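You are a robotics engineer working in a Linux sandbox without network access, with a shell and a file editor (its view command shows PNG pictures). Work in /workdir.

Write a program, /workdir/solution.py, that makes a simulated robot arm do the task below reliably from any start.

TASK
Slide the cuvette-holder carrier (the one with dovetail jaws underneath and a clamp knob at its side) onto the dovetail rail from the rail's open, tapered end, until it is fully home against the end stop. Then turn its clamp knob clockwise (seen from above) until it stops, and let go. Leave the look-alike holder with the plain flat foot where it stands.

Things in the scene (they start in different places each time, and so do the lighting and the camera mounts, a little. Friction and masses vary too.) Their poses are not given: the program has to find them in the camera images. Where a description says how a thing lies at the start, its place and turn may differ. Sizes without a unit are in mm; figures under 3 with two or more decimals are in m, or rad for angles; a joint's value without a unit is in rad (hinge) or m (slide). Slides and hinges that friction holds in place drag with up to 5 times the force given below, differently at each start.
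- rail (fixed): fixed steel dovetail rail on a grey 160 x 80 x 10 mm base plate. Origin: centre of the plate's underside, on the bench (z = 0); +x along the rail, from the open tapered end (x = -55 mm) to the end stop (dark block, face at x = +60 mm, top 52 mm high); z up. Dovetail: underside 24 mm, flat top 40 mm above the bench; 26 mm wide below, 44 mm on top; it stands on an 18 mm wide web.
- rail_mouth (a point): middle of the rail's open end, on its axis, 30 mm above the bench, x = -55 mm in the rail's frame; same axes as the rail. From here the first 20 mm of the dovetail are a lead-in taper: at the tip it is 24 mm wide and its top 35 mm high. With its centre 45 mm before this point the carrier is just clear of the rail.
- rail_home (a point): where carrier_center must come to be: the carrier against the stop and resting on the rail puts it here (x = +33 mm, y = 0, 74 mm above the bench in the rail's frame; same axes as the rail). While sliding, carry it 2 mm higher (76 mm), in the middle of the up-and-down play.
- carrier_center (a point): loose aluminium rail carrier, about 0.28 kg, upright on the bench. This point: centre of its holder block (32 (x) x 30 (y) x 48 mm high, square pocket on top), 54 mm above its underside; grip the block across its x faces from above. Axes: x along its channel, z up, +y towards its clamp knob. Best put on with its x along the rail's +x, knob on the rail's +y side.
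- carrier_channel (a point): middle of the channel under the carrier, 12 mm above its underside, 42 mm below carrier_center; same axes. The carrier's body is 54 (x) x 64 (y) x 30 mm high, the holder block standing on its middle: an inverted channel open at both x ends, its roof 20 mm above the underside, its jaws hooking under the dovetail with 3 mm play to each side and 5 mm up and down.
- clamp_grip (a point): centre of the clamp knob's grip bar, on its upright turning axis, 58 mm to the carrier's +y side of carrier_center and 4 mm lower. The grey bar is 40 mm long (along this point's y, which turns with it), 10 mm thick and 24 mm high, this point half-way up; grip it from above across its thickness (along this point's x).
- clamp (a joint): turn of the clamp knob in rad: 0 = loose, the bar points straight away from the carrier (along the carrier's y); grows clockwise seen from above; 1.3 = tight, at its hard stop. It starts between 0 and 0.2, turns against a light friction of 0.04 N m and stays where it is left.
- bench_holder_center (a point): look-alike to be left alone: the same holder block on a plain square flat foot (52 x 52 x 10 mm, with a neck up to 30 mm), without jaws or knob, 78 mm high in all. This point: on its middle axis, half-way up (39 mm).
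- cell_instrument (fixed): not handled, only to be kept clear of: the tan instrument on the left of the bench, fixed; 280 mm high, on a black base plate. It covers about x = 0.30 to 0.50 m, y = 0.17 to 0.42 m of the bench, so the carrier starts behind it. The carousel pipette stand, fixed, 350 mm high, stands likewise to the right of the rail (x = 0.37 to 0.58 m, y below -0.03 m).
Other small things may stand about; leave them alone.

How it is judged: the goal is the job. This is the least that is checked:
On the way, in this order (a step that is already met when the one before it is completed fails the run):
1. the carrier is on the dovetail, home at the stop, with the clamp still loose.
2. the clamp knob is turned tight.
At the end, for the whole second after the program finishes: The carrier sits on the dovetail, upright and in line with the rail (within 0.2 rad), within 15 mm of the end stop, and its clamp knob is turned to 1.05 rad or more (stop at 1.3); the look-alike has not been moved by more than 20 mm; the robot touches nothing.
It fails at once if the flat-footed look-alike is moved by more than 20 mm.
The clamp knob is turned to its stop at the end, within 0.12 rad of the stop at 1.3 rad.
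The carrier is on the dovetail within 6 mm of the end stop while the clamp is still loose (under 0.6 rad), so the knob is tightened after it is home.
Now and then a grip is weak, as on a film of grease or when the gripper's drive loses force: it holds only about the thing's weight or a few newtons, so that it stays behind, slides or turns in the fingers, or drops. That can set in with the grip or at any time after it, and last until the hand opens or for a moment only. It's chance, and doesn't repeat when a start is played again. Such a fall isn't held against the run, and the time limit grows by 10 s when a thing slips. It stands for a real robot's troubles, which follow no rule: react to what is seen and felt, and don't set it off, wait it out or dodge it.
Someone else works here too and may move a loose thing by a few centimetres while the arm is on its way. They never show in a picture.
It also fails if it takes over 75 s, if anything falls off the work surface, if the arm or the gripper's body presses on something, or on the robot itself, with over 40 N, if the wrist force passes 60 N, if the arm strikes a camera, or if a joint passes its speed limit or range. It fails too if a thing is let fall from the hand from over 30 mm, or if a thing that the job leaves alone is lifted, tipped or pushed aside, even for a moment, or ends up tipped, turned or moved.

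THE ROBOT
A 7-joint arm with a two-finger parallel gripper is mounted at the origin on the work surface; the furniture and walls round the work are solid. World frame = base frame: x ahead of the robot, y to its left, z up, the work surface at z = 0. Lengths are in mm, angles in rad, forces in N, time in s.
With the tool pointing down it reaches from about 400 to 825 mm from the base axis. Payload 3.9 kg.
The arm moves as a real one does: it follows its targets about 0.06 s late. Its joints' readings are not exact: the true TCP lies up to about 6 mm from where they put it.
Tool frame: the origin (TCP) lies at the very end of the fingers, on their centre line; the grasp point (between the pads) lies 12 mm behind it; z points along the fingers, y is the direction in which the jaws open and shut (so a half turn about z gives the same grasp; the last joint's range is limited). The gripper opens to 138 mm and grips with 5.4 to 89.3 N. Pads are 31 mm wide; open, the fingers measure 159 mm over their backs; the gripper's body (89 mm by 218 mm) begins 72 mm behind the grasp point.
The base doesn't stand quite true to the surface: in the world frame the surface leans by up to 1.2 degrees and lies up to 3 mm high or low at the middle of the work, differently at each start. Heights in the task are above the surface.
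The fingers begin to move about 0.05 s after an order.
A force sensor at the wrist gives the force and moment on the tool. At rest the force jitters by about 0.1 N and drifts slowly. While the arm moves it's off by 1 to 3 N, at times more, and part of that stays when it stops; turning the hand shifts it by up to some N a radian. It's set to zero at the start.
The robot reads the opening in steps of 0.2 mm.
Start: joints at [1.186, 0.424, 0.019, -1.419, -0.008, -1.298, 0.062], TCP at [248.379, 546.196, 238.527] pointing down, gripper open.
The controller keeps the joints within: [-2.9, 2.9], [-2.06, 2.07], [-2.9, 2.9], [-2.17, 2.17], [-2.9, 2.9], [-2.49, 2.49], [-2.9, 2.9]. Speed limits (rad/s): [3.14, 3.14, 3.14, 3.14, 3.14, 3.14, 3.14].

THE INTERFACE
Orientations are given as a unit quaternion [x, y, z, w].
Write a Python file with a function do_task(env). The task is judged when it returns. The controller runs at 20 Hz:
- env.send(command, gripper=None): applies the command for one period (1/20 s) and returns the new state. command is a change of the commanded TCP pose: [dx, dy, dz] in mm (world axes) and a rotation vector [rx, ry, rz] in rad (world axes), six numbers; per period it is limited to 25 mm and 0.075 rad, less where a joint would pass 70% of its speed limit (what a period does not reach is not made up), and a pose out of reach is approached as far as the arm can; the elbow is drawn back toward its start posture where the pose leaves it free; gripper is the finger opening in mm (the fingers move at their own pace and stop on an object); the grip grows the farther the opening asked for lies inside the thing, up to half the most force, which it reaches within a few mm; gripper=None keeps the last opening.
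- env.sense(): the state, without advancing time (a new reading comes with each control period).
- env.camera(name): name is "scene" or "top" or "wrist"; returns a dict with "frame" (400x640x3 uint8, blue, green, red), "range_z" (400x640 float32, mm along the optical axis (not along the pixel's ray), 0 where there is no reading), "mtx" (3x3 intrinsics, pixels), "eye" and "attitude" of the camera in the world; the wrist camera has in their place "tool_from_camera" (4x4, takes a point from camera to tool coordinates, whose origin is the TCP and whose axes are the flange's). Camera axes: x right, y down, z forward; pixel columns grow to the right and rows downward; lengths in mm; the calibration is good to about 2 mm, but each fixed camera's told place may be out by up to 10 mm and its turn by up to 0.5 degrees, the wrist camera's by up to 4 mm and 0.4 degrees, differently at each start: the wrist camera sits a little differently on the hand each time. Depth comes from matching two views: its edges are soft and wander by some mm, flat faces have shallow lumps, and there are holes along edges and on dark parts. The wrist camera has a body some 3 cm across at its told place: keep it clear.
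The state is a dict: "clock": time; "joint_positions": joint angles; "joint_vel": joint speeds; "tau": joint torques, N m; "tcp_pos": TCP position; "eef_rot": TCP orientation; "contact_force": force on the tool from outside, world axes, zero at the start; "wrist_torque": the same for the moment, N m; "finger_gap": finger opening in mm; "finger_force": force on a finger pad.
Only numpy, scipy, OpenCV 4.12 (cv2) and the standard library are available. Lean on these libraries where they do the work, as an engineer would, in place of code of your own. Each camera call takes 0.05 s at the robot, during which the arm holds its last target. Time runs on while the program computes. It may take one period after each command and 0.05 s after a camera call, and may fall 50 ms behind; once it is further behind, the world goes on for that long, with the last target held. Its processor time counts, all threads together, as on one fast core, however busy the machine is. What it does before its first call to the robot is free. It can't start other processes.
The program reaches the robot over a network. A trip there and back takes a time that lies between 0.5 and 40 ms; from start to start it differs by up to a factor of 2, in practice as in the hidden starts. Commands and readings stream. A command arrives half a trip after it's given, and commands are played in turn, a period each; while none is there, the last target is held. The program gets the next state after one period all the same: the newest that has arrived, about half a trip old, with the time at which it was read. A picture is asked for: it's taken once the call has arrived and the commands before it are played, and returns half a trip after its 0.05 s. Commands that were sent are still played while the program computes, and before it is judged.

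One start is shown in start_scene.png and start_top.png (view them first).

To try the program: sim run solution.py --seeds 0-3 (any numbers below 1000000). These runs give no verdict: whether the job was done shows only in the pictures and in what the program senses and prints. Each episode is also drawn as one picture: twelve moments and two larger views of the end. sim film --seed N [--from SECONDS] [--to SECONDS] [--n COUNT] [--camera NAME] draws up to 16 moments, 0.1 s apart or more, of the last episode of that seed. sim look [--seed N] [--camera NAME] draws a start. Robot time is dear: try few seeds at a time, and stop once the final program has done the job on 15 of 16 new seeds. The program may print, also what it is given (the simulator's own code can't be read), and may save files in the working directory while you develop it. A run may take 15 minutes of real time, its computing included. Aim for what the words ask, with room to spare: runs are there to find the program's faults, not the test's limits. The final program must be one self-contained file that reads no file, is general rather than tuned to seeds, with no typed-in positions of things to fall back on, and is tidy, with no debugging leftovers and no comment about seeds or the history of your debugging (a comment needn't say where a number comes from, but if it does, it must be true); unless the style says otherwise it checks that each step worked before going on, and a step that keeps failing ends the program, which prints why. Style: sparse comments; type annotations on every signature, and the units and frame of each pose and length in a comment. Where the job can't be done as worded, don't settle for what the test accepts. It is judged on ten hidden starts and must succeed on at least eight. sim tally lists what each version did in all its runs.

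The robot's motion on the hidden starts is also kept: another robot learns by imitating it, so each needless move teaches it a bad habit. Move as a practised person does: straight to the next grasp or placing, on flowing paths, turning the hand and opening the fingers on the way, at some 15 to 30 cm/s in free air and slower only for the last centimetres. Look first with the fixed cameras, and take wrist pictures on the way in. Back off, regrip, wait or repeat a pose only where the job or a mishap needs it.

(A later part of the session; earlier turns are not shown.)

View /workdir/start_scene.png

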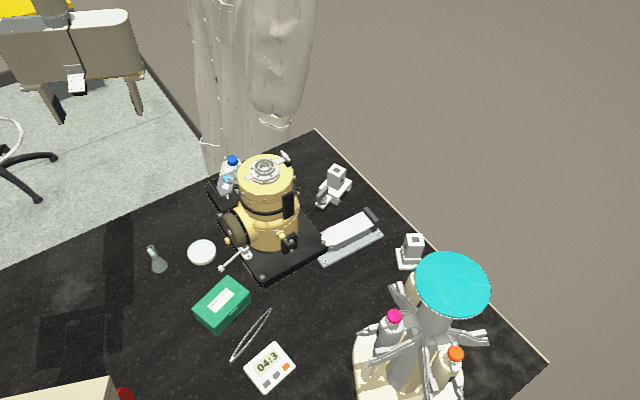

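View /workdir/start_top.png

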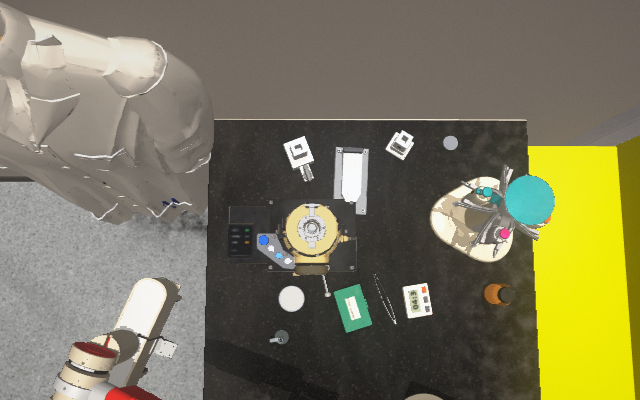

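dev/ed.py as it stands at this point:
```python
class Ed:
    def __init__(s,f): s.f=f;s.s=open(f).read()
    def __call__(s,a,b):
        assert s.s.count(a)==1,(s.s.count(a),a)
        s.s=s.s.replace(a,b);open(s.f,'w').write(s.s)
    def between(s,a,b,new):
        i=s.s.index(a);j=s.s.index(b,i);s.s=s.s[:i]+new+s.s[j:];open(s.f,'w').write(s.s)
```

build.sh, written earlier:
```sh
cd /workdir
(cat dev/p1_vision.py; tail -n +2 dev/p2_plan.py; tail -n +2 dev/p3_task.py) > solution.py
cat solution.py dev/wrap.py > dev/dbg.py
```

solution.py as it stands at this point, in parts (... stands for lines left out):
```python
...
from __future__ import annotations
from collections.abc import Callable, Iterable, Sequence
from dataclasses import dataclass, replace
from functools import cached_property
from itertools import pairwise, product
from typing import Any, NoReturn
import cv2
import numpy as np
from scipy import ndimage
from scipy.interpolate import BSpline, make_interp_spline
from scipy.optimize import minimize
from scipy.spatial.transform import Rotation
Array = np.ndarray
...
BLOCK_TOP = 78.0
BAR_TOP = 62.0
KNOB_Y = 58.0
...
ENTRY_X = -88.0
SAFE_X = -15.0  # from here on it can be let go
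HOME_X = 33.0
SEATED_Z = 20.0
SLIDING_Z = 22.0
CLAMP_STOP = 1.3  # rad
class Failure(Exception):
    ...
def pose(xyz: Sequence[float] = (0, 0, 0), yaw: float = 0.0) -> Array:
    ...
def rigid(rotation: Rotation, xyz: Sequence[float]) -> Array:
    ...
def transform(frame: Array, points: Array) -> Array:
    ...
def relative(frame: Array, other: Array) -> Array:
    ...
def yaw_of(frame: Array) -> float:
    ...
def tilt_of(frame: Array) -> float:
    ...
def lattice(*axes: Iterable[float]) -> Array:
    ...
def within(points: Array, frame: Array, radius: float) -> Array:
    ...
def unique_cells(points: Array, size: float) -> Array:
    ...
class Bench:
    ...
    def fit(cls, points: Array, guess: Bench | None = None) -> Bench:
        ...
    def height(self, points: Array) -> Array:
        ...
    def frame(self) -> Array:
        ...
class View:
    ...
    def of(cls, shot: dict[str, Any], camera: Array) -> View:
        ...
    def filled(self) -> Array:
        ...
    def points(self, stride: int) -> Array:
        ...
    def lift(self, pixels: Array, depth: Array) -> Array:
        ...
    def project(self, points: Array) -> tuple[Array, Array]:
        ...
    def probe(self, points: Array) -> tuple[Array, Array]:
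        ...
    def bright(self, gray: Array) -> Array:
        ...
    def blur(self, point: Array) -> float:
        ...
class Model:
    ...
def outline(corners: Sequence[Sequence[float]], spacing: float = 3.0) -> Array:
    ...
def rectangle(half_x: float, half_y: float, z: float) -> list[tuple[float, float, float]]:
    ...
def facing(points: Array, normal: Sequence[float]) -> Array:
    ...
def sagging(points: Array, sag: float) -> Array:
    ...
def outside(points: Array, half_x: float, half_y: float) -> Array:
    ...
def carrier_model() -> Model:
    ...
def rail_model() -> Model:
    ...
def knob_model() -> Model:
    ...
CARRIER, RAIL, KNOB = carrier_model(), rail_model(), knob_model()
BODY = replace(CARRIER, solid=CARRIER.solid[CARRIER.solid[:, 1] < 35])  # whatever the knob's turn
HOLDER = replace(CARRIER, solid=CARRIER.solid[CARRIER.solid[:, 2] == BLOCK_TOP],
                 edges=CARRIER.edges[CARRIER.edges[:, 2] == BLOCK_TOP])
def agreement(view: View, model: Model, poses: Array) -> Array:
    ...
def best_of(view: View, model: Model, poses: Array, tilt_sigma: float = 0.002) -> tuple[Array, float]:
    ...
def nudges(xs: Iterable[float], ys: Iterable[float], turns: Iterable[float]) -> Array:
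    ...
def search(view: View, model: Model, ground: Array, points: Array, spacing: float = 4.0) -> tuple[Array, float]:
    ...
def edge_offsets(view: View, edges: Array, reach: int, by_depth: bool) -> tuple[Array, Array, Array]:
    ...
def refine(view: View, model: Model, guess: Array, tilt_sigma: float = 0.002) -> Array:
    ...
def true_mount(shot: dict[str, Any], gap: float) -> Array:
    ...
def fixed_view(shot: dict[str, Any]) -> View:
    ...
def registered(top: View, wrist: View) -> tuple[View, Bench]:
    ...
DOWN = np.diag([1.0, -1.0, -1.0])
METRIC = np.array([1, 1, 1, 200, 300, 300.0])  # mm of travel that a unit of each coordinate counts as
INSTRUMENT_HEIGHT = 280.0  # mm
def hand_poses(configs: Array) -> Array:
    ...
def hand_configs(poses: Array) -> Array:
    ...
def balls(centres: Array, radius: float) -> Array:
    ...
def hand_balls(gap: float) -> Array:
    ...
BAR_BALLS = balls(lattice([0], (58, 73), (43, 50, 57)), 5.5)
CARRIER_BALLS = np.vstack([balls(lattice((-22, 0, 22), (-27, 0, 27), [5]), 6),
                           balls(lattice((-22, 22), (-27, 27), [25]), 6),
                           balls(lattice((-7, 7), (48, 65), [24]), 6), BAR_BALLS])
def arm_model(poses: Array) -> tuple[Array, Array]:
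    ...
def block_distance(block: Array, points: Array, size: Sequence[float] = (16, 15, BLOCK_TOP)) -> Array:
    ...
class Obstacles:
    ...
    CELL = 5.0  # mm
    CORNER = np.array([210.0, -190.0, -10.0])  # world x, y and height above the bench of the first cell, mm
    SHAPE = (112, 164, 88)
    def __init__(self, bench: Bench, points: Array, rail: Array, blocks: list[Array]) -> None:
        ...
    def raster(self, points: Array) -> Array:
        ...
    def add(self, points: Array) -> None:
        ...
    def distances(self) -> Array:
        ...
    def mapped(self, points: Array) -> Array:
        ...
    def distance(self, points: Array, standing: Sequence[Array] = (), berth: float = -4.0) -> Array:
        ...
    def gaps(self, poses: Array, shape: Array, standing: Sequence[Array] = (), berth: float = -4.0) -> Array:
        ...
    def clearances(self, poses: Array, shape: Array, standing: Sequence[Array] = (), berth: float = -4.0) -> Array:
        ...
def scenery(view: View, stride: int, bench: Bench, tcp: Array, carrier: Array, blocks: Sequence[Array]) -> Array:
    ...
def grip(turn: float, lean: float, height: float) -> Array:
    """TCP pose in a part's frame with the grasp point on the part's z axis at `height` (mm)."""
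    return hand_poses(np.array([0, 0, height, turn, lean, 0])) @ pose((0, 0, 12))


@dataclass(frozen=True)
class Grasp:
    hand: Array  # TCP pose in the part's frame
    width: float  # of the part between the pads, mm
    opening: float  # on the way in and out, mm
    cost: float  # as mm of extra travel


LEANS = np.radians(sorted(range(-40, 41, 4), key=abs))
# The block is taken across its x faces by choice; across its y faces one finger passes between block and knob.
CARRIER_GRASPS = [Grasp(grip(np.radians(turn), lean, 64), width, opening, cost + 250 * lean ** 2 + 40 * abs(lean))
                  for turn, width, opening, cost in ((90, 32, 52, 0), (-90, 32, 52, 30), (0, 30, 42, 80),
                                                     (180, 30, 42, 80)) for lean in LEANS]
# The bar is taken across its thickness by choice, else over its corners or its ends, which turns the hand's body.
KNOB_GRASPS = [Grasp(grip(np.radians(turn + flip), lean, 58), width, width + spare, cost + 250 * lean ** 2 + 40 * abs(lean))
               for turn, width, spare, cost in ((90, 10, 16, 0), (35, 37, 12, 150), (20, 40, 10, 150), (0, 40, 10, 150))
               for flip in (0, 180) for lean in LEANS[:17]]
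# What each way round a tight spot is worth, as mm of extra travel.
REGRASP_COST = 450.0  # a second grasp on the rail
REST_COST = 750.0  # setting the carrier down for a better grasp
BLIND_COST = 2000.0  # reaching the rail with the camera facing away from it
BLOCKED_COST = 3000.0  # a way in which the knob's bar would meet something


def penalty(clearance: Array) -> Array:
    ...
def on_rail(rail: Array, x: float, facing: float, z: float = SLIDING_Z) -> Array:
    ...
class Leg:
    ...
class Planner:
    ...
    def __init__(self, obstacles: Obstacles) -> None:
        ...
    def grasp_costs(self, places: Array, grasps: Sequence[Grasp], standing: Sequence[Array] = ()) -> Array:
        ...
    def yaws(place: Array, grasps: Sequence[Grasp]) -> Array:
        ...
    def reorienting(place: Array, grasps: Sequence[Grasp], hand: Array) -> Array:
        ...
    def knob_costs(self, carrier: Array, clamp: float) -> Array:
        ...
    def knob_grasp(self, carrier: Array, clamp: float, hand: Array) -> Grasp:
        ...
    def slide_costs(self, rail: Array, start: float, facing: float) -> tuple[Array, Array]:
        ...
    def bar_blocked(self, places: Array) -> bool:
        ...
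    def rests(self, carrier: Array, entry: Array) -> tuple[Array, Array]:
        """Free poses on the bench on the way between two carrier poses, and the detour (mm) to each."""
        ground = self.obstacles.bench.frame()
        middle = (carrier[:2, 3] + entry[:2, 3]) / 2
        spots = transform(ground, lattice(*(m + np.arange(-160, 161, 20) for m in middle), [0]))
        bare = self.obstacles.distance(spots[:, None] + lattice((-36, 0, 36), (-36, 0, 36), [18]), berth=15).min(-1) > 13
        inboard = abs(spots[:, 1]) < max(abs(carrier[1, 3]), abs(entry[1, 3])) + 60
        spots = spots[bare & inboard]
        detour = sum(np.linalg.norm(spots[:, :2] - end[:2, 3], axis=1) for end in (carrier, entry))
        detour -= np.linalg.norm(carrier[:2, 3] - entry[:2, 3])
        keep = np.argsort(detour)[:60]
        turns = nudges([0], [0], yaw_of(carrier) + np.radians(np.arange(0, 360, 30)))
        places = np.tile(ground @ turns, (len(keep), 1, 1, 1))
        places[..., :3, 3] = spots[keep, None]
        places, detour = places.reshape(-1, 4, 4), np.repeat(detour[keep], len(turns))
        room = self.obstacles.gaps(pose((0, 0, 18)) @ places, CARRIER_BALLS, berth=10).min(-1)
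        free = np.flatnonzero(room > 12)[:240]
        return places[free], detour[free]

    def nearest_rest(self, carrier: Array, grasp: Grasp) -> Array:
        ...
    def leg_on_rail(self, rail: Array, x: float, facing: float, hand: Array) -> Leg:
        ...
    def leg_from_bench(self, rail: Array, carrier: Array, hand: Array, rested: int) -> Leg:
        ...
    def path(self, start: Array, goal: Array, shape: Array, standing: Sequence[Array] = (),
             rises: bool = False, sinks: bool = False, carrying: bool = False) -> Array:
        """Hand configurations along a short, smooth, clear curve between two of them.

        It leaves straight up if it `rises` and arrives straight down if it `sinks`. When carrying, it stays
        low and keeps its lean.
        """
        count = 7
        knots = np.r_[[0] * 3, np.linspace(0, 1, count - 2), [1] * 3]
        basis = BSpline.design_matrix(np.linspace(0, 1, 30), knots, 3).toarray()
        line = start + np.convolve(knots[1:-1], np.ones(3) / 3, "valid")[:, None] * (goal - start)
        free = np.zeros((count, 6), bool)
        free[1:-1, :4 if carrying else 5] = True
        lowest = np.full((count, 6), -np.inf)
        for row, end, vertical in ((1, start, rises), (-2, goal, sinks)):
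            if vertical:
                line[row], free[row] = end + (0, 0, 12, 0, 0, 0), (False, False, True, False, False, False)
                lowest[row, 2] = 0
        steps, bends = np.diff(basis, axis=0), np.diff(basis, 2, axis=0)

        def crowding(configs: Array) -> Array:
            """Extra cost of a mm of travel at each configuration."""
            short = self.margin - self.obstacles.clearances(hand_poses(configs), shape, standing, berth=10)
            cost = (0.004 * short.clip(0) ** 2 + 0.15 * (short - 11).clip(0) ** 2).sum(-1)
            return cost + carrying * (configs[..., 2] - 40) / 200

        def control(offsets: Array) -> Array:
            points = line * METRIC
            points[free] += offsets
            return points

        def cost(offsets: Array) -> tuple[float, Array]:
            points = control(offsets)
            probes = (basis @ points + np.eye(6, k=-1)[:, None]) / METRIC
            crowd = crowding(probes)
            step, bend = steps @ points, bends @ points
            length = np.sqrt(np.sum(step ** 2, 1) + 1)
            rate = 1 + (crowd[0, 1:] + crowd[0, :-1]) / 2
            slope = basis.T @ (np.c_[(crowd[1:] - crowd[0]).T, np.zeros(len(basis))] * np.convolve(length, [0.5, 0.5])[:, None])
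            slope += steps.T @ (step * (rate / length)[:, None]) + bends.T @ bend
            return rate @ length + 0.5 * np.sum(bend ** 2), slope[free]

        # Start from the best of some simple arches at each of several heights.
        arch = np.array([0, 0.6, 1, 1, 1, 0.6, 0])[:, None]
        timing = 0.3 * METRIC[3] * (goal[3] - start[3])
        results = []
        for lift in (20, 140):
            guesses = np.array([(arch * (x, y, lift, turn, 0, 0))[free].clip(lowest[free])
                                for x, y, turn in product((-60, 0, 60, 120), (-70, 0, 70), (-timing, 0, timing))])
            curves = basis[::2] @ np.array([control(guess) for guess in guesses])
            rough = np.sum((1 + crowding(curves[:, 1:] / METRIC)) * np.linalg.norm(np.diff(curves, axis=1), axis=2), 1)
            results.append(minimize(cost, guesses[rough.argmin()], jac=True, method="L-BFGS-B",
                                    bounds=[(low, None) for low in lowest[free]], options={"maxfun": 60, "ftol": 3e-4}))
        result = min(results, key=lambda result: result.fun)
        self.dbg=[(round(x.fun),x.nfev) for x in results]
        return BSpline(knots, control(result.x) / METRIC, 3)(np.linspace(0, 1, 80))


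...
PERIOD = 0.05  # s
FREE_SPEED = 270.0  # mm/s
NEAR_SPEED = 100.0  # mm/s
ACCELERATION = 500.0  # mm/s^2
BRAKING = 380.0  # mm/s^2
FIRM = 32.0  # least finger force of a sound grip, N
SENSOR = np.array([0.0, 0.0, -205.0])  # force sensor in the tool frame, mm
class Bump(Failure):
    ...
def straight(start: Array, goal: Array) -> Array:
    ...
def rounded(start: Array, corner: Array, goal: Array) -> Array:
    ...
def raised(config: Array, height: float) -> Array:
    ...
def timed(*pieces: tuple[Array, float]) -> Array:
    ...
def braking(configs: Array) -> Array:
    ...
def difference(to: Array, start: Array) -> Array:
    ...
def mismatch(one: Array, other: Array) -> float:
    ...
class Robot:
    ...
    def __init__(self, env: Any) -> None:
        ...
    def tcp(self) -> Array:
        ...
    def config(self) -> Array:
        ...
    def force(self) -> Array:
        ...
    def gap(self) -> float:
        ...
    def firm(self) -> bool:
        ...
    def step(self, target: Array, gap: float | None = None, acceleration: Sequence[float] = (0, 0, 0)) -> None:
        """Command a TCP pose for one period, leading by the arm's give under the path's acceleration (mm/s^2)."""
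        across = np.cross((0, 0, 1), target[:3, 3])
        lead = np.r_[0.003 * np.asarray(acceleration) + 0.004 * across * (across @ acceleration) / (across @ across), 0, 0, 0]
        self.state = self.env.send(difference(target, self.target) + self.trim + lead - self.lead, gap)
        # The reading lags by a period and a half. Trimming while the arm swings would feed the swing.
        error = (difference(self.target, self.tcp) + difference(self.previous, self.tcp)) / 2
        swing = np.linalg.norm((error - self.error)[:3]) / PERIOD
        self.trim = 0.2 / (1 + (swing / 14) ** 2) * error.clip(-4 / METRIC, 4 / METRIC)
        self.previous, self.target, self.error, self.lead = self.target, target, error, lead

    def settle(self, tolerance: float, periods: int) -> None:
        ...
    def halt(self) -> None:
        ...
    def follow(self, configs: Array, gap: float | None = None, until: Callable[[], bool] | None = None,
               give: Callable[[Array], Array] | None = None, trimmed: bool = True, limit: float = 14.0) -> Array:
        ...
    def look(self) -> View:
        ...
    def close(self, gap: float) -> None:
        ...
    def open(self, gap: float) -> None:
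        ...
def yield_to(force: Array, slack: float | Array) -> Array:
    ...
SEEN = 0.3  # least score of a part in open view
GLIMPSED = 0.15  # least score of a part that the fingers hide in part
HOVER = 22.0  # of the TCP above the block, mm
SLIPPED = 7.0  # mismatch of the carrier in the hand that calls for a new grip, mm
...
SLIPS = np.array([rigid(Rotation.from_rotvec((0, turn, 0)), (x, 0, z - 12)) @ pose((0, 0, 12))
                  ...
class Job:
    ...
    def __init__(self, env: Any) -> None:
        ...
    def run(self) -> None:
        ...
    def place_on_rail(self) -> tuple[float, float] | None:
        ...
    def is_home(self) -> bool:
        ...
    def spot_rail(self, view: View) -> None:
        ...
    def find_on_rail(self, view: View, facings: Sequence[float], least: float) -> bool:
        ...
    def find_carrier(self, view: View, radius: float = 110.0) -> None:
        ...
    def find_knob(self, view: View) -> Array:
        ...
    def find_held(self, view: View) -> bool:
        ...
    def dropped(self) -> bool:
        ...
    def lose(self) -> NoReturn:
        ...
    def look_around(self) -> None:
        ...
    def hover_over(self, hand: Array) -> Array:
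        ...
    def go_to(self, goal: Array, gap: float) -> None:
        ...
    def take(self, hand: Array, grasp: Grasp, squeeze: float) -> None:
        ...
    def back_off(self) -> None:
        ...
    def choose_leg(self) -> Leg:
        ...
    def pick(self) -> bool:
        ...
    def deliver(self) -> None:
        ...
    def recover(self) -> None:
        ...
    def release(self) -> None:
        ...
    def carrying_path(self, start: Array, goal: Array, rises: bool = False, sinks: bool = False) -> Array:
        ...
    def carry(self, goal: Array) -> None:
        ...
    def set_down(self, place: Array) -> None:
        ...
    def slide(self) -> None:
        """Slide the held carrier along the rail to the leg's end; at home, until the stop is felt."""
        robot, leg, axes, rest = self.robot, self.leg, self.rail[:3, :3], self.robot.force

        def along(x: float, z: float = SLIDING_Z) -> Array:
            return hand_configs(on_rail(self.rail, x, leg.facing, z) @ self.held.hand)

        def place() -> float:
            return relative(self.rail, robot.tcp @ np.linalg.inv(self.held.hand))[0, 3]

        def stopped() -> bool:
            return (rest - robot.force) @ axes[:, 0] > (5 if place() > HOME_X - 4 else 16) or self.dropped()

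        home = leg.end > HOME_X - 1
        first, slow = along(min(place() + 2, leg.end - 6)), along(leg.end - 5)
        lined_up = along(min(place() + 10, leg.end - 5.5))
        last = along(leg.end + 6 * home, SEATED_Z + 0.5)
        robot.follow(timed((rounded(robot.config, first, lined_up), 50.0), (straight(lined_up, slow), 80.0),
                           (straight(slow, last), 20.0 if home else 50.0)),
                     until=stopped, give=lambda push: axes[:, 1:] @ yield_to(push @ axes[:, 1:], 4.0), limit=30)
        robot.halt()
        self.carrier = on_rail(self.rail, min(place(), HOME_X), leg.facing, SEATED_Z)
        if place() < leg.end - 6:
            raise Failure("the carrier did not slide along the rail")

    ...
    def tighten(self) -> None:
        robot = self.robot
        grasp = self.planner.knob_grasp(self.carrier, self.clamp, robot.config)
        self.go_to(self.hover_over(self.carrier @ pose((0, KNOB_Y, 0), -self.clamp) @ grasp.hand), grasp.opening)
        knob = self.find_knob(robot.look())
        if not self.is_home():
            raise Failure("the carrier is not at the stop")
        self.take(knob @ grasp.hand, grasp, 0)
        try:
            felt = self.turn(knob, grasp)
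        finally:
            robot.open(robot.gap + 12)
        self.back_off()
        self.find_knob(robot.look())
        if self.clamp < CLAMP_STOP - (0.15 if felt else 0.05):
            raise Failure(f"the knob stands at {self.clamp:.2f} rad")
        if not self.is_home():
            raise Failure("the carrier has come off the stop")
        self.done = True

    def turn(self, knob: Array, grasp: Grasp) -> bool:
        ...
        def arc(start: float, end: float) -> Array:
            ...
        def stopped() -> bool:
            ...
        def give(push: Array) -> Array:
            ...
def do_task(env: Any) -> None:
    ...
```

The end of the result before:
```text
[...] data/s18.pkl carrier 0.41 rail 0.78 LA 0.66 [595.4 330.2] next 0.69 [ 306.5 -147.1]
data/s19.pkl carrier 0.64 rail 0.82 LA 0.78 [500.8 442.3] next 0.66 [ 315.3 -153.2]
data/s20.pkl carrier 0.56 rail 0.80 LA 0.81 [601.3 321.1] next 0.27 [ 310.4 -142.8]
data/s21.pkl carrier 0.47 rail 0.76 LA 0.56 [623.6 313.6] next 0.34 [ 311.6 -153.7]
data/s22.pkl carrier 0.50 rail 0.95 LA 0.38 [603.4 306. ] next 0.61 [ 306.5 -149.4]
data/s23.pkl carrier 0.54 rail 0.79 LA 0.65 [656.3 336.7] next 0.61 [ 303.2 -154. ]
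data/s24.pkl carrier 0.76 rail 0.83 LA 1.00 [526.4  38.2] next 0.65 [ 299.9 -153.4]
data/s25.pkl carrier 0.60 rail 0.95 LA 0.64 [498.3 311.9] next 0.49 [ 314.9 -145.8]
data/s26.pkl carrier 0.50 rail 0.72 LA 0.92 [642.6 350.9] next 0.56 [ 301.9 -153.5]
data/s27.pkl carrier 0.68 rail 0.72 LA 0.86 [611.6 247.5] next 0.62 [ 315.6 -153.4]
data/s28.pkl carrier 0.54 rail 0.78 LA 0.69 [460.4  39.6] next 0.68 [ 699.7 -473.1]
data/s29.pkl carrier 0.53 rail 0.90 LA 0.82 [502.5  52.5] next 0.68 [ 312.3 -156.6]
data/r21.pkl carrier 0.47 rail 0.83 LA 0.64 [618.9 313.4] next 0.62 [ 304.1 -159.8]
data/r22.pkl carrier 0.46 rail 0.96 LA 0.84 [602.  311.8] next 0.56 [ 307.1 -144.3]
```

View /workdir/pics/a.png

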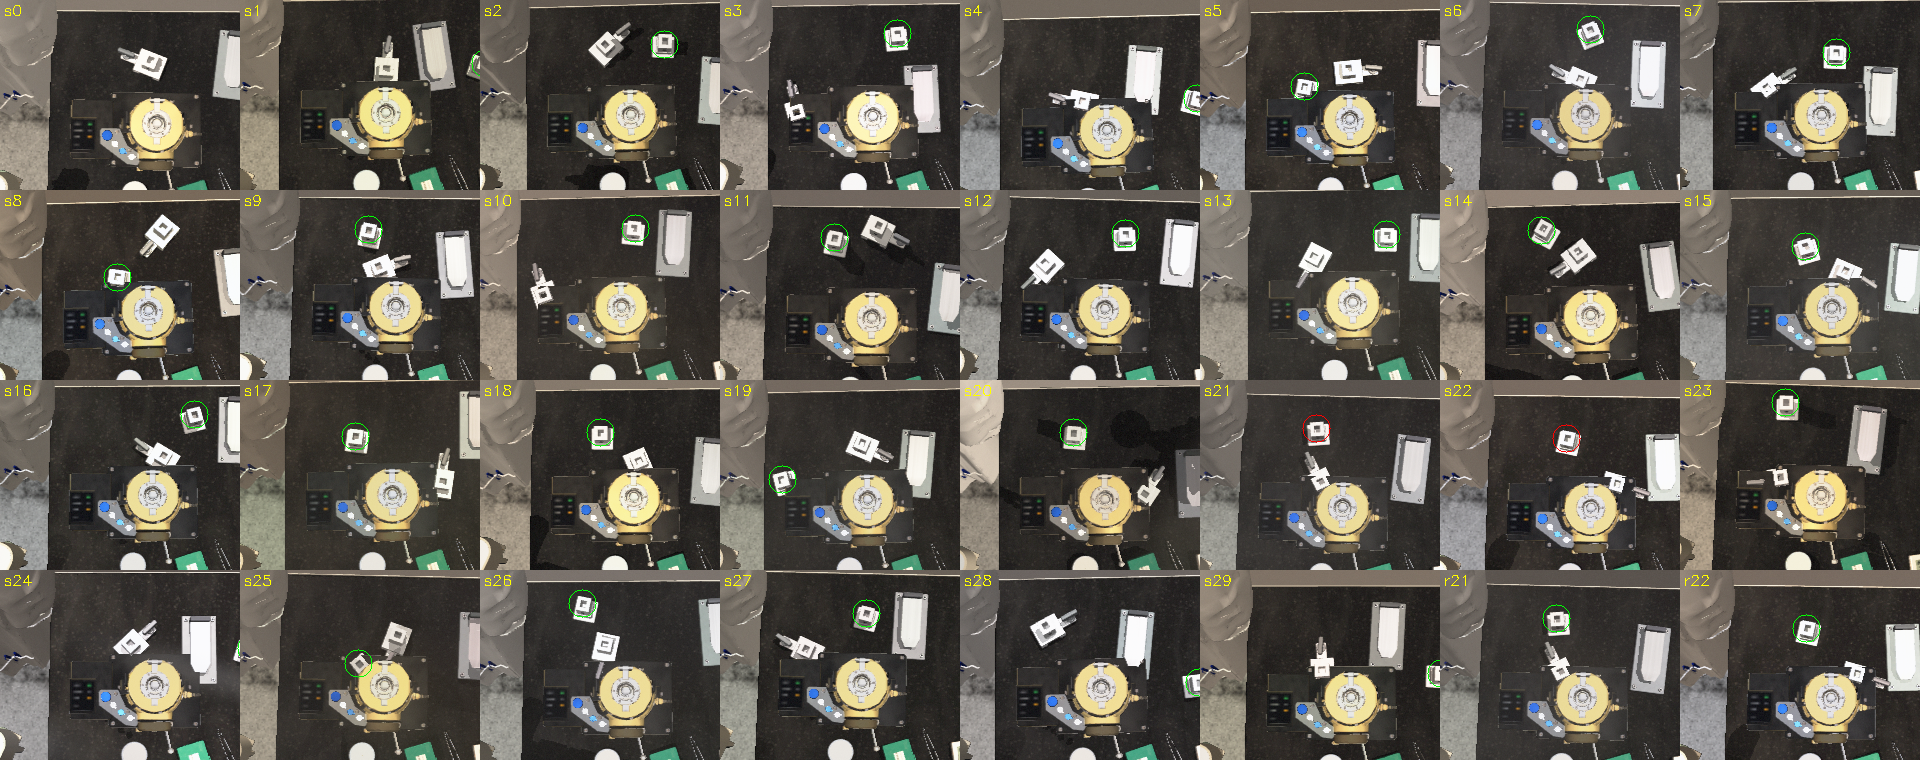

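```bash
cd /workdir/dev; python - <<'E'
from ed import Ed
r=Ed('p3_task.py')
r('''        look_alike, score = search(top, HOLDER, ground, points[~within(points, self.carrier, 40)])
        blocks = [look_alike] if score > 0.6 else []''','''        around = within(points, (self.carrier + self.rail) / 2, 330) & ~within(points, self.carrier, 40)
        look_alike, score = search(top, HOLDER, ground, points[around])
        blocks = [look_alike] if score > SEEN else []''')
r('''"""Update the rail's pose if a wrist view shows enough of it."""''','''"""Update the rail's pose if a wrist view shows enough of it; the look-alike was misplaced by as much."""''')
r('''        if score > SEEN:
            self.rail = rail
''','''        if score > SEEN:
            shift = pose(rail[:3, 3] - self.rail[:3, 3])
            self.rail, self.obstacles.blocks = rail, [shift @ block for block in self.obstacles.blocks]
''')
r('''        self.robot.follow(configs, gap)
        self.robot.settle(8, 6)''','''        self.robot.follow(configs, gap)
        self.robot.settle(7, 16)''')
r('''        lined_up = raised(above, -16)
''','''        if np.linalg.norm((above - start) * METRIC) > 15:
            self.robot.follow(timed((straight(start, above), FREE_SPEED)), grasp.opening)
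            self.robot.settle(4, 16)
            start = above
        lined_up = raised(above, -16)
''')
r=Ed('p2_plan.py')
r('''        self.dbg=[(round(x.fun),x.nfev) for x in results]
''','')
r=Ed('p1_vision.py')
r('''def tilt_of(frame: Array) -> float:
    return float(np.arccos(np.clip(frame[2, 2], -1, 1)))


''','')
E
cd ..; bash dev/build.sh; awk 'length>120{print FILENAME": "FNR": "length}' dev/p1_vision.py dev/p2_plan.py dev/p3_task.py; python -m pyflakes solution.py; python dev/t8.py 0 21 22 | cut -c1-120
```

```text
dev/p2_plan.py: 190: 124
dev/p2_plan.py: 283: 121
dev/p2_plan.py: 375: 128
dev/p3_task.py: 101: 126
 0 init 1.23 nb 1
   [ 0 -8] [hand 20 load 99 arm 92 jt 195 LA 99 rail 166 zmax 238 len 487/469 T 3.0] pick 20
        carry[hand 12 load 18 arm 99 jt 60 LA 99 rail 21 zmax 126 len 286/201 T 2.1] slide to 33 cl 6 bar 23
   knob [ 35 -20] 6
21 init 1.27 nb 1
   [90 20] [hand 16 load 99 arm 15 jt 260 LA 70 rail 170 zmax 232 len 434/379 T 2.8] pick -2
        carry[hand 10 load -2 arm 4 jt 54 LA 10 rail 33 zmax 252 len 589/280 T 4.0] REST [402.  43.]
   [90 -8] [hand 25 load 99 arm 154 jt 32 LA 99 rail 90 zmax 120 len 20/7 T 1.4] pick 5
        carry[hand 33 load 12 arm 93 jt 28 LA 99 rail 21 zmax 94 len 97/84 T 1.4] slide to 33 cl 11 bar 2
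   knob [90  0] 10
22 init 1.26 nb 1
   [-180   12] [hand 13 load 99 arm 44 jt 219 LA 46 rail 72 zmax 238 len 567/460 T 3.6] pick -10
        carry[hand 12 load 1 arm 62 jt 89 LA 84 rail 9 zmax 158 len 311/155 T 2.7] REST [403.  76.]
   [90 -4] [hand 21 load 99 arm 154 jt 31 LA 99 rail 91 zmax 113 len 27/3 T 2.1] pick 19
        carry[hand 18 load 12 arm 154 jt 19 LA 99 rail 23 zmax 103 len 97/61 T 3.5] slide to 33 cl 25 bar 17
   knob [90  0] 11
```

```bash
cd /workdir/dev; python - <<'E'
from ed import Ed
r=Ed('p2_plan.py')
r.between('LEANS = np','# What each way','''def leaning(turn: float, height: float, width: float, opening: float, cost: float, most: int) -> list[Grasp]:
    """A grasp from above, turned by `turn` degrees, and the same leaning by up to `most` degrees about the jaws."""
    return [Grasp(grip(np.radians(turn), lean, height), width, opening, cost + 250 * lean ** 2 + 40 * abs(lean))
            for lean in np.radians(sorted(range(-most, most + 1, 4), key=abs))]


# The block is taken across its x faces by choice; across its y faces one finger passes between block and knob.
CARRIER_GRASPS = [grasp for turn, width, opening, cost in ((90, 32, 52, 0), (-90, 32, 52, 30), (0, 30, 42, 80),
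                                                           (180, 30, 42, 80))
                  for grasp in leaning(turn, 64, width, opening, cost, 40)]
# The bar is taken across its thickness by choice, else over its corners or its ends, which turns the hand's body.
KNOB_GRASPS = [grasp for turn, width, opening, cost in ((90, 10, 26, 0), (35, 37, 49, 150), (20, 40, 50, 150),
                                                        (0, 40, 50, 150))
               for flip in (0, 180) for grasp in leaning(turn + flip, 58, width, opening, cost, 32)]
''')
r('''        bare = self.obstacles.distance(spots[:, None] + lattice((-36, 0, 36), (-36, 0, 36), [18]), berth=15).min(-1) > 13
''','''        footprints = spots[:, None] + lattice((-36, 0, 36), (-36, 0, 36), [18])
        bare = self.obstacles.distance(footprints, berth=15).min(-1) > 13
''')
r('''            slope = basis.T @ (np.c_[(crowd[1:] - crowd[0]).T, np.zeros(len(basis))] * np.convolve(length, [0.5, 0.5])[:, None])
''','''            gradient = np.c_[(crowd[1:] - crowd[0]).T, np.zeros(len(basis))]
            slope = basis.T @ (gradient * np.convolve(length, [0.5, 0.5])[:, None])
''')
r('''        result = min(results, key=lambda result: result.fun)
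        return BSpline(knots, control(result.x)''','''        best = min(results, key=lambda result: result.fun)
        return BSpline(knots, control(best.x)''')
r=Ed('p3_task.py')
r('''        across = np.cross((0, 0, 1), target[:3, 3])
        lead = np.r_[0.003 * np.asarray(acceleration) + 0.004 * across * (across @ acceleration) / (across @ across), 0, 0, 0]
''','''        across = np.cross((0, 0, 1), target[:3, 3]) / np.linalg.norm(target[:2, 3])
        lead = np.r_[0.003 * np.asarray(acceleration) + 0.004 * across * (across @ acceleration), 0, 0, 0]
''')
r('''        self.done = True
''','''        short = HOME_X - relative(self.rail, self.carrier)[0, 3]
        print(f"Done: the carrier is {short:.1f} mm short of home and the knob stands at {self.clamp:.2f} rad")
        self.done = True
''')
r('''        if place() < leg.end - 6:
            raise Failure("the carrier did not slide along the rail")''','''        if place() < leg.end - 6:
            raise Failure("the carrier did not slide along the rail")''')
E
cd ..; bash dev/build.sh; python -m pyflakes solution.py; sed -n '/^# -* the job/,$p' solution.py
```

```text
# ---------------------------------------------------------------- the job

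SEEN = 0.3  # least score of a part in open view
GLIMPSED = 0.15  # least score of a part that the fingers hide in part
HOVER = 22.0  # of the TCP above the block, mm
SLIPPED = 7.0  # mismatch of the carrier in the hand that calls for a new grip, mm
# How a part can move between the pads, as poses in the tool frame.
SLIPS = np.array([rigid(Rotation.from_rotvec((0, turn, 0)), (x, 0, z - 12)) @ pose((0, 0, 12))
                  for x, z, turn in lattice(np.arange(-16, 17, 4), np.arange(-6, 25, 3), np.linspace(-0.56, 0.56, 15))])


class Job:
    """The job as a series of steps, each of which starts by looking where the carrier is."""

    def __init__(self, env: Any) -> None:
        self.robot = Robot(env)
        wrist_shot = env.camera("wrist")
        self.robot.mount = true_mount(wrist_shot, self.robot.gap)
        wrist = View.of(wrist_shot, self.robot.tcp @ self.robot.mount)
        top, self.bench = registered(fixed_view(env.camera("top")), wrist)
        ground, points = self.bench.frame(), top.points(2)
        self.rail, rail_score = search(top, RAIL, ground, points, spacing=6)
        self.carrier, carrier_score = search(top, CARRIER, ground, points)
        if min(rail_score, carrier_score) < SEEN:
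            raise Failure("the rail or the carrier is not in the top picture")
        around = within(points, (self.carrier + self.rail) / 2, 330) & ~within(points, self.carrier, 40)
        look_alike, score = search(top, HOLDER, ground, points[around])
        blocks = [look_alike] if score > SEEN else []
        points = scenery(top, 1, self.bench, self.robot.tcp, self.carrier, blocks)
        heading = self.robot.tcp[:2, 3] / np.linalg.norm(self.robot.tcp[:2, 3])
        arm = (abs(points[:, :2] @ (-heading[1], heading[0])) < 160) & (self.bench.height(points) > 120)
        self.obstacles = Obstacles(self.bench, points[~arm], self.rail, blocks)
        self.planner = Planner(self.obstacles)
        self.clamp = 0.1  # rad
        self.leg: Leg | None = None  # under way while the carrier is in the hand
        self.held = CARRIER_GRASPS[0]  # the leg's grasp as last seen
        self.rests = self.failures = 0
        self.lost = self.done = False

    def run(self) -> None:
        while not self.done:
            try:
                if self.leg is not None:
                    self.recover()
                elif self.lost:
                    self.look_around()
                elif self.is_home():
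                    self.tighten()
                elif self.pick():
                    self.deliver()
            except Failure as failure:
                print(f"{self.robot.state['clock']:.1f} s: {failure}")
                self.failures += 1
                self.planner.margin += 6 * isinstance(failure, Bump)
            if not self.done and (self.failures > 6 or self.robot.state["clock"] > 70):
                raise Failure("too many attempts")

    # Where the carrier is

    def place_on_rail(self) -> tuple[float, float] | None:
        """The carrier's x (mm, rail frame) and facing if it is on the dovetail."""
        place = relative(self.rail, self.carrier)
        x, y, z = place[:3, 3]
        if -66 < x < HOME_X + 10 and abs(y) < 9 and 12 < z < SEATED_Z + 8 and abs(place[1, 0]) < 0.3:
            return x, 0.0 if place[0, 0] > 0 else np.pi
        return None

    def is_home(self) -> bool:
        place = self.place_on_rail()
        return place is not None and place[0] > HOME_X - (4 if self.clamp < 0.6 else 8)

    def spot_rail(self, view: View) -> None:
        """Update the rail's pose if a wrist view shows enough of it; the look-alike was misplaced by as much."""
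        rail, score = best_of(view, RAIL, self.rail @ nudges(*[np.arange(-8, 9, 2)] * 2, [0]))
        if score > SEEN:
            shift = pose(rail[:3, 3] - self.rail[:3, 3])
            self.rail, self.obstacles.blocks = rail, [shift @ block for block in self.obstacles.blocks]

    def find_on_rail(self, view: View, facings: Sequence[float], least: float) -> bool:
        turns = np.add.outer(facings, np.linspace(-0.12, 0.12, 5)).ravel()
        poses = self.rail @ pose((0, 0, SEATED_Z)) @ nudges(np.arange(-65, HOME_X + 3, 2.5), (-2, 0, 2), turns)
        found, score = best_of(view, BODY, poses, 0.01)
        if score > least:
            self.carrier = found
        return score > least

    def find_carrier(self, view: View, radius: float = 110.0) -> None:
        """Update the pose of the standing carrier from a wrist view, within a radius (mm) of where it was."""
        self.lost = False
        place = self.place_on_rail()
        if place is not None and self.find_on_rail(view, [place[1]], GLIMPSED):
            return
        points = view.points(4)
        ground = Bench.fit(points[::3], self.bench).frame()
        wanted = within(points, self.carrier, radius)
        for block in self.obstacles.blocks:
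            wanted &= ~within(points, block, 28)
        found, score = search(view, CARRIER, ground, points[wanted])
        if score > SEEN:
            self.carrier = found
        elif not self.find_on_rail(view, (0, np.pi), SEEN):
            self.lost = True
            raise Failure("the carrier is not upright where it was expected")

    def find_knob(self, view: View) -> Array:
        """The knob's pose, from a wrist view that may show little else; updates the carrier's pose and the clamp."""
        poses = self.carrier @ nudges(np.arange(-9, 10, 1.5), KNOB_Y + np.arange(-4, 5, 2), -np.arange(-0.1, 1.6, 0.07))
        knob, score = best_of(view, KNOB, poses)
        if score < 2 * SEEN:
            self.find_carrier(view)
            raise Failure("the knob is not where it was expected")
        pinned = self.carrier.copy()
        pinned[:3, 3] = knob[:3, 3]
        body, _ = best_of(view, BODY, pinned @ nudges([0], [0], np.linspace(-0.16, 0.16, 17)) @ pose((0, -KNOB_Y, 0)))
        self.carrier = pinned @ pose(yaw=yaw_of(relative(pinned, body))) @ pose((0, -KNOB_Y, 0))
        self.clamp = -yaw_of(relative(self.carrier, knob))
        return knob

    def find_held(self, view: View) -> bool:
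        """Measure the grasp, for the carrier may have slid or turned between the pads. Returns whether it is sound."""
        carrier, score = best_of(view, BODY, self.robot.tcp @ SLIPS @ np.linalg.inv(self.leg.grasp.hand), 0.02)
        if score < GLIMPSED or self.dropped():
            self.lose()
        self.carrier = carrier
        self.held = replace(self.held, hand=relative(carrier, self.robot.tcp))
        return self.robot.firm and mismatch(self.held.hand, self.leg.grasp.hand) < SLIPPED

    def dropped(self) -> bool:
        return self.robot.gap < self.held.width - 4

    def lose(self) -> NoReturn:
        """Note that the carrier has left the hand, and expect it underneath."""
        self.carrier = self.robot.tcp @ np.linalg.inv(self.held.hand)
        if self.place_on_rail() is None:
            ground = self.bench.frame()
            self.carrier = ground @ pose(relative(ground, self.carrier)[:3, 3] * (1, 1, 0), yaw_of(self.carrier))
        self.release()
        raise Failure("the carrier is no longer in the hand")

    def look_around(self) -> None:
        """Search for a lost carrier from higher up."""
        above = np.r_[self.carrier[:2, 3], self.carrier[2, 3] + 190 + 20 * self.failures, self.robot.config[3], 0, 0]
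        self.go_to(above, 100)
        self.find_carrier(self.robot.look(), 260)

    # Moves of the empty hand

    def hover_over(self, hand: Array) -> Array:
        """Configuration straight above a TCP pose, with the fingers clear of the carrier's block."""
        config = hand_configs(hand)
        return raised(config, self.carrier[2, 3] + BLOCK_TOP + HOVER + 16 * abs(np.sin(config[4])) - config[2])

    def go_to(self, goal: Array, gap: float) -> None:
        """Move to a configuration, first drawing the fingers off the carrier if they are beside it."""
        start = self.robot.config
        clear = raised(start, max(self.hover_over(self.robot.target)[2] - 12 - start[2], 0))
        path = self.planner.path(clear, goal, hand_balls(gap), [self.carrier], rises=clear[2] > start[2], sinks=True)
        configs = timed((straight(start, clear), 150.0), (path, FREE_SPEED))
        if clear[2] > start[2]:
            configs = self.robot.follow(configs, until=lambda: self.robot.config[2] > clear[2])[1:]
        self.robot.follow(configs, gap)
        self.robot.settle(7, 16)

    def take(self, hand: Array, grasp: Grasp, squeeze: float) -> None:
        """From the hover, go down to a TCP pose and close the fingers towards `squeeze` (mm)."""
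        start, goal = self.robot.config, hand_configs(hand)
        above = raised(goal, start[2] - goal[2])
        if np.linalg.norm((above - start) * METRIC) > 15:
            self.robot.follow(timed((straight(start, above), FREE_SPEED)), grasp.opening)
            self.robot.settle(4, 16)
            start = above
        lined_up = raised(above, -16)
        self.robot.follow(timed((rounded(start, above, lined_up), NEAR_SPEED), (straight(lined_up, goal), NEAR_SPEED)),
                          grasp.opening, limit=11)
        self.robot.settle(2.5, 12)
        self.robot.close(squeeze)
        gap = self.robot.gap
        if not squeeze + 3 < gap < grasp.width + 4:
            self.robot.open(grasp.opening)
            raise Failure(f"the fingers closed to {gap:.1f} mm instead of {grasp.width} mm")

    def back_off(self) -> None:
        start, hover = self.robot.config, self.hover_over(self.robot.target)
        if hover[2] > start[2]:
            self.robot.follow(timed((straight(start, hover), 150.0)))
        self.robot.settle(8, 4)

    # Bringing the carrier home

    def choose_leg(self) -> Leg:
        place, hand = self.place_on_rail(), self.robot.config
        if place is not None:
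            return self.planner.leg_on_rail(self.rail, *place, hand)
        return self.planner.leg_from_bench(self.rail, self.carrier, hand, self.rests)

    def pick(self) -> bool:
        """Take the carrier, unless a closer look calls for another plan."""
        leg, expected = self.choose_leg(), self.carrier
        self.go_to(self.hover_over(self.carrier @ leg.grasp.hand), leg.grasp.opening)
        view = self.robot.look()
        self.find_carrier(view)
        if self.is_home():
            return False
        if mismatch(self.carrier, expected) > 12:
            leg = self.choose_leg()
            if np.linalg.norm((self.hover_over(self.carrier @ leg.grasp.hand) - self.robot.config) * METRIC) > 110:
                return False
        seen = scenery(view, 2, self.bench, self.robot.tcp, self.carrier, self.obstacles.blocks)
        self.take(self.carrier @ leg.grasp.hand, leg.grasp, leg.grasp.width - 8)
        self.leg, self.held = leg, leg.grasp
        if self.place_on_rail() is None:
            self.obstacles.add(seen)
        return True

    def deliver(self) -> None:
        """Bring the held carrier as far towards home as its grasp can."""
        if self.leg.rest is not None:
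            self.carry(pose((0, 0, 12)) @ self.leg.rest)
            self.set_down(self.leg.rest)
            self.rests += 1
            return
        if self.place_on_rail() is None:
            self.carry(on_rail(self.rail, ENTRY_X, self.leg.facing))
            self.robot.settle(3, 24)
        view = self.robot.look()
        if not self.find_held(view):
            raise Failure("the carrier has slipped in the hand")
        if self.place_on_rail() is None:
            self.spot_rail(view)
        self.slide()
        self.release()

    def recover(self) -> None:
        """After a mishap with the carrier in the hand: go on if the grasp is sound, else let go at a safe place."""
        sound, place = self.find_held(self.robot.look()), self.place_on_rail()
        if place is not None and place[0] > SAFE_X - 15:
            self.release()
        elif place is not None:
            entry = hand_configs(on_rail(self.rail, ENTRY_X, place[1]) @ self.held.hand)
            self.robot.follow(timed((straight(self.robot.config, entry), 60.0)), limit=30)
        elif sound and self.failures < 3:
            self.deliver()
        else:
            rest = self.planner.nearest_rest(self.carrier, self.held)
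            path = self.carrying_path(self.robot.config, pose((0, 0, 12)) @ rest, sinks=True)
            self.robot.follow(timed((path, FREE_SPEED)), until=self.dropped)
            self.set_down(rest)

    def release(self) -> None:
        self.robot.open(self.held.opening)
        self.leg = None

    def carrying_path(self, start: Array, goal: Array, rises: bool = False, sinks: bool = False) -> Array:
        """Hand configurations from `start` until the held carrier is at the pose `goal`."""
        load = np.c_[transform(np.linalg.inv(self.held.hand), CARRIER_BALLS[:, :3]), CARRIER_BALLS[:, 3]]
        return self.planner.path(start, hand_configs(goal @ self.held.hand), np.r_[hand_balls(self.held.width), load],
                                 rises=rises, sinks=sinks, carrying=True)

    def carry(self, goal: Array) -> None:
        """Bring the held carrier to a pose, watching the grip. Off the bench, a picture checks that it came along."""
        robot, origin = self.robot, self.carrier
        standing = self.bench.height(origin[:3, 3]) < 8
        start = robot.config
        lifted = raised(start, 14 * standing)
        path = self.carrying_path(lifted, goal, rises=standing, sinks=self.leg.rest is not None)
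        configs = timed((straight(start, lifted), 60.0), (path, FREE_SPEED))
        if standing:
            configs = robot.follow(configs, until=lambda: not robot.firm or robot.config[2] > lifted[2] + 2)[1:]
            if not (robot.firm and self.find_held(robot.look())):
                self.set_down(origin)
                raise Failure("the grip gave way at the lift")
        configs = robot.follow(configs, until=lambda: not robot.firm)
        if len(configs):
            robot.follow(braking(configs))
            raise Failure("the grip gave way in the air")

    def set_down(self, place: Array) -> None:
        """Lower the held carrier to a pose on the bench until the bench is felt, and let go."""
        if self.dropped():
            self.lose()
        robot, rest = self.robot, self.robot.force[2]
        start, goal = robot.config, hand_configs(place @ self.held.hand)
        self.carrier = place
        if start[2] > goal[2] + 3:
            near = raised(goal, 3)
            robot.follow(timed((straight(start, near), 60.0), (straight(near, raised(goal, -9)), 25.0)),
                         until=lambda: robot.force[2] - rest > 5)
        robot.halt()
        self.release()

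    def slide(self) -> None:
        """Slide the held carrier along the rail to the leg's end; at home, until the stop is felt."""
        robot, leg, axes, rest = self.robot, self.leg, self.rail[:3, :3], self.robot.force

        def along(x: float, z: float = SLIDING_Z) -> Array:
            return hand_configs(on_rail(self.rail, x, leg.facing, z) @ self.held.hand)

        def place() -> float:
            return relative(self.rail, robot.tcp @ np.linalg.inv(self.held.hand))[0, 3]

        def stopped() -> bool:
            return (rest - robot.force) @ axes[:, 0] > (5 if place() > HOME_X - 4 else 16) or self.dropped()

        home = leg.end > HOME_X - 1
        first, slow = along(min(place() + 2, leg.end - 6)), along(leg.end - 5)
        lined_up = along(min(place() + 10, leg.end - 5.5))
        last = along(leg.end + 6 * home, SEATED_Z + 0.5)
        robot.follow(timed((rounded(robot.config, first, lined_up), 50.0), (straight(lined_up, slow), 80.0),
                           (straight(slow, last), 20.0 if home else 50.0)),
                     until=stopped, give=lambda push: axes[:, 1:] @ yield_to(push @ axes[:, 1:], 4.0), limit=30)
        robot.halt()
        self.carrier = on_rail(self.rail, min(place(), HOME_X), leg.facing, SEATED_Z)
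        if place() < leg.end - 6:
            raise Failure("the carrier did not slide along the rail")

    # Tightening the clamp

    def tighten(self) -> None:
        robot = self.robot
        grasp = self.planner.knob_grasp(self.carrier, self.clamp, robot.config)
        self.go_to(self.hover_over(self.carrier @ pose((0, KNOB_Y, 0), -self.clamp) @ grasp.hand), grasp.opening)
        knob = self.find_knob(robot.look())
        if not self.is_home():
            raise Failure("the carrier is not at the stop")
        self.take(knob @ grasp.hand, grasp, 0)
        try:
            felt = self.turn(knob, grasp)
        finally:
            robot.open(robot.gap + 12)
        self.back_off()
        self.find_knob(robot.look())
        if self.clamp < CLAMP_STOP - (0.15 if felt else 0.05):
            raise Failure(f"the knob stands at {self.clamp:.2f} rad")
        if not self.is_home():
            raise Failure("the carrier has come off the stop")
        short = HOME_X - relative(self.rail, self.carrier)[0, 3]
        print(f"Done: the carrier is {short:.1f} mm short of home and the knob stands at {self.clamp:.2f} rad")
        self.done = True

    def turn(self, knob: Array, grasp: Grasp) -> bool:
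        """Turn the held knob clockwise; returns whether its stop was felt.

        The carrier twists with the knob as far as its play allows, so it is kept pressed against the end stop.
        """
        robot, axes = self.robot, self.rail[:3, :3]
        force, torque = robot.force, robot.state["wrist_torque"]
        side = np.sign(relative(self.rail, knob)[1, 3])

        def arc(start: float, end: float) -> Array:
            return hand_configs(np.array([pose(5 * side * min(angle / 0.4, 1) * axes[:, 0]) @ knob @ pose(yaw=-angle)
                                          @ grasp.hand for angle in np.linspace(start, end, 40)]))

        def stopped() -> bool:
            lever = (transform(robot.tcp, SENSOR) - knob[:3, 3]) / 1000
            return (robot.state["wrist_torque"] - torque + np.cross(lever, robot.force - force))[2] > 0.45

        def give(push: Array) -> Array:
            return axes @ yield_to(push @ axes + (5 * robot.firm, 0, 0), np.array([1.0, 3.0, 3.0]))

        # A bar taken over its corners may have swung square to the pads as they closed.
        swung = np.arccos(abs(grasp.hand[0, 1])) if robot.gap < grasp.width / 2 else 0.0
        left = max(CLAMP_STOP - self.clamp - swung, 0.02)
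        remaining = robot.follow(timed((arc(0, left), 220.0), (arc(left, left + 0.35), 70.0)),
                                 until=stopped, give=give, trimmed=False, limit=30)
        robot.halt()
        return len(remaining) > 0


def do_task(env: Any) -> None:
    try:
        Job(env).run()
    except Failure as failure:
        print(f"Giving up: {failure}")
```

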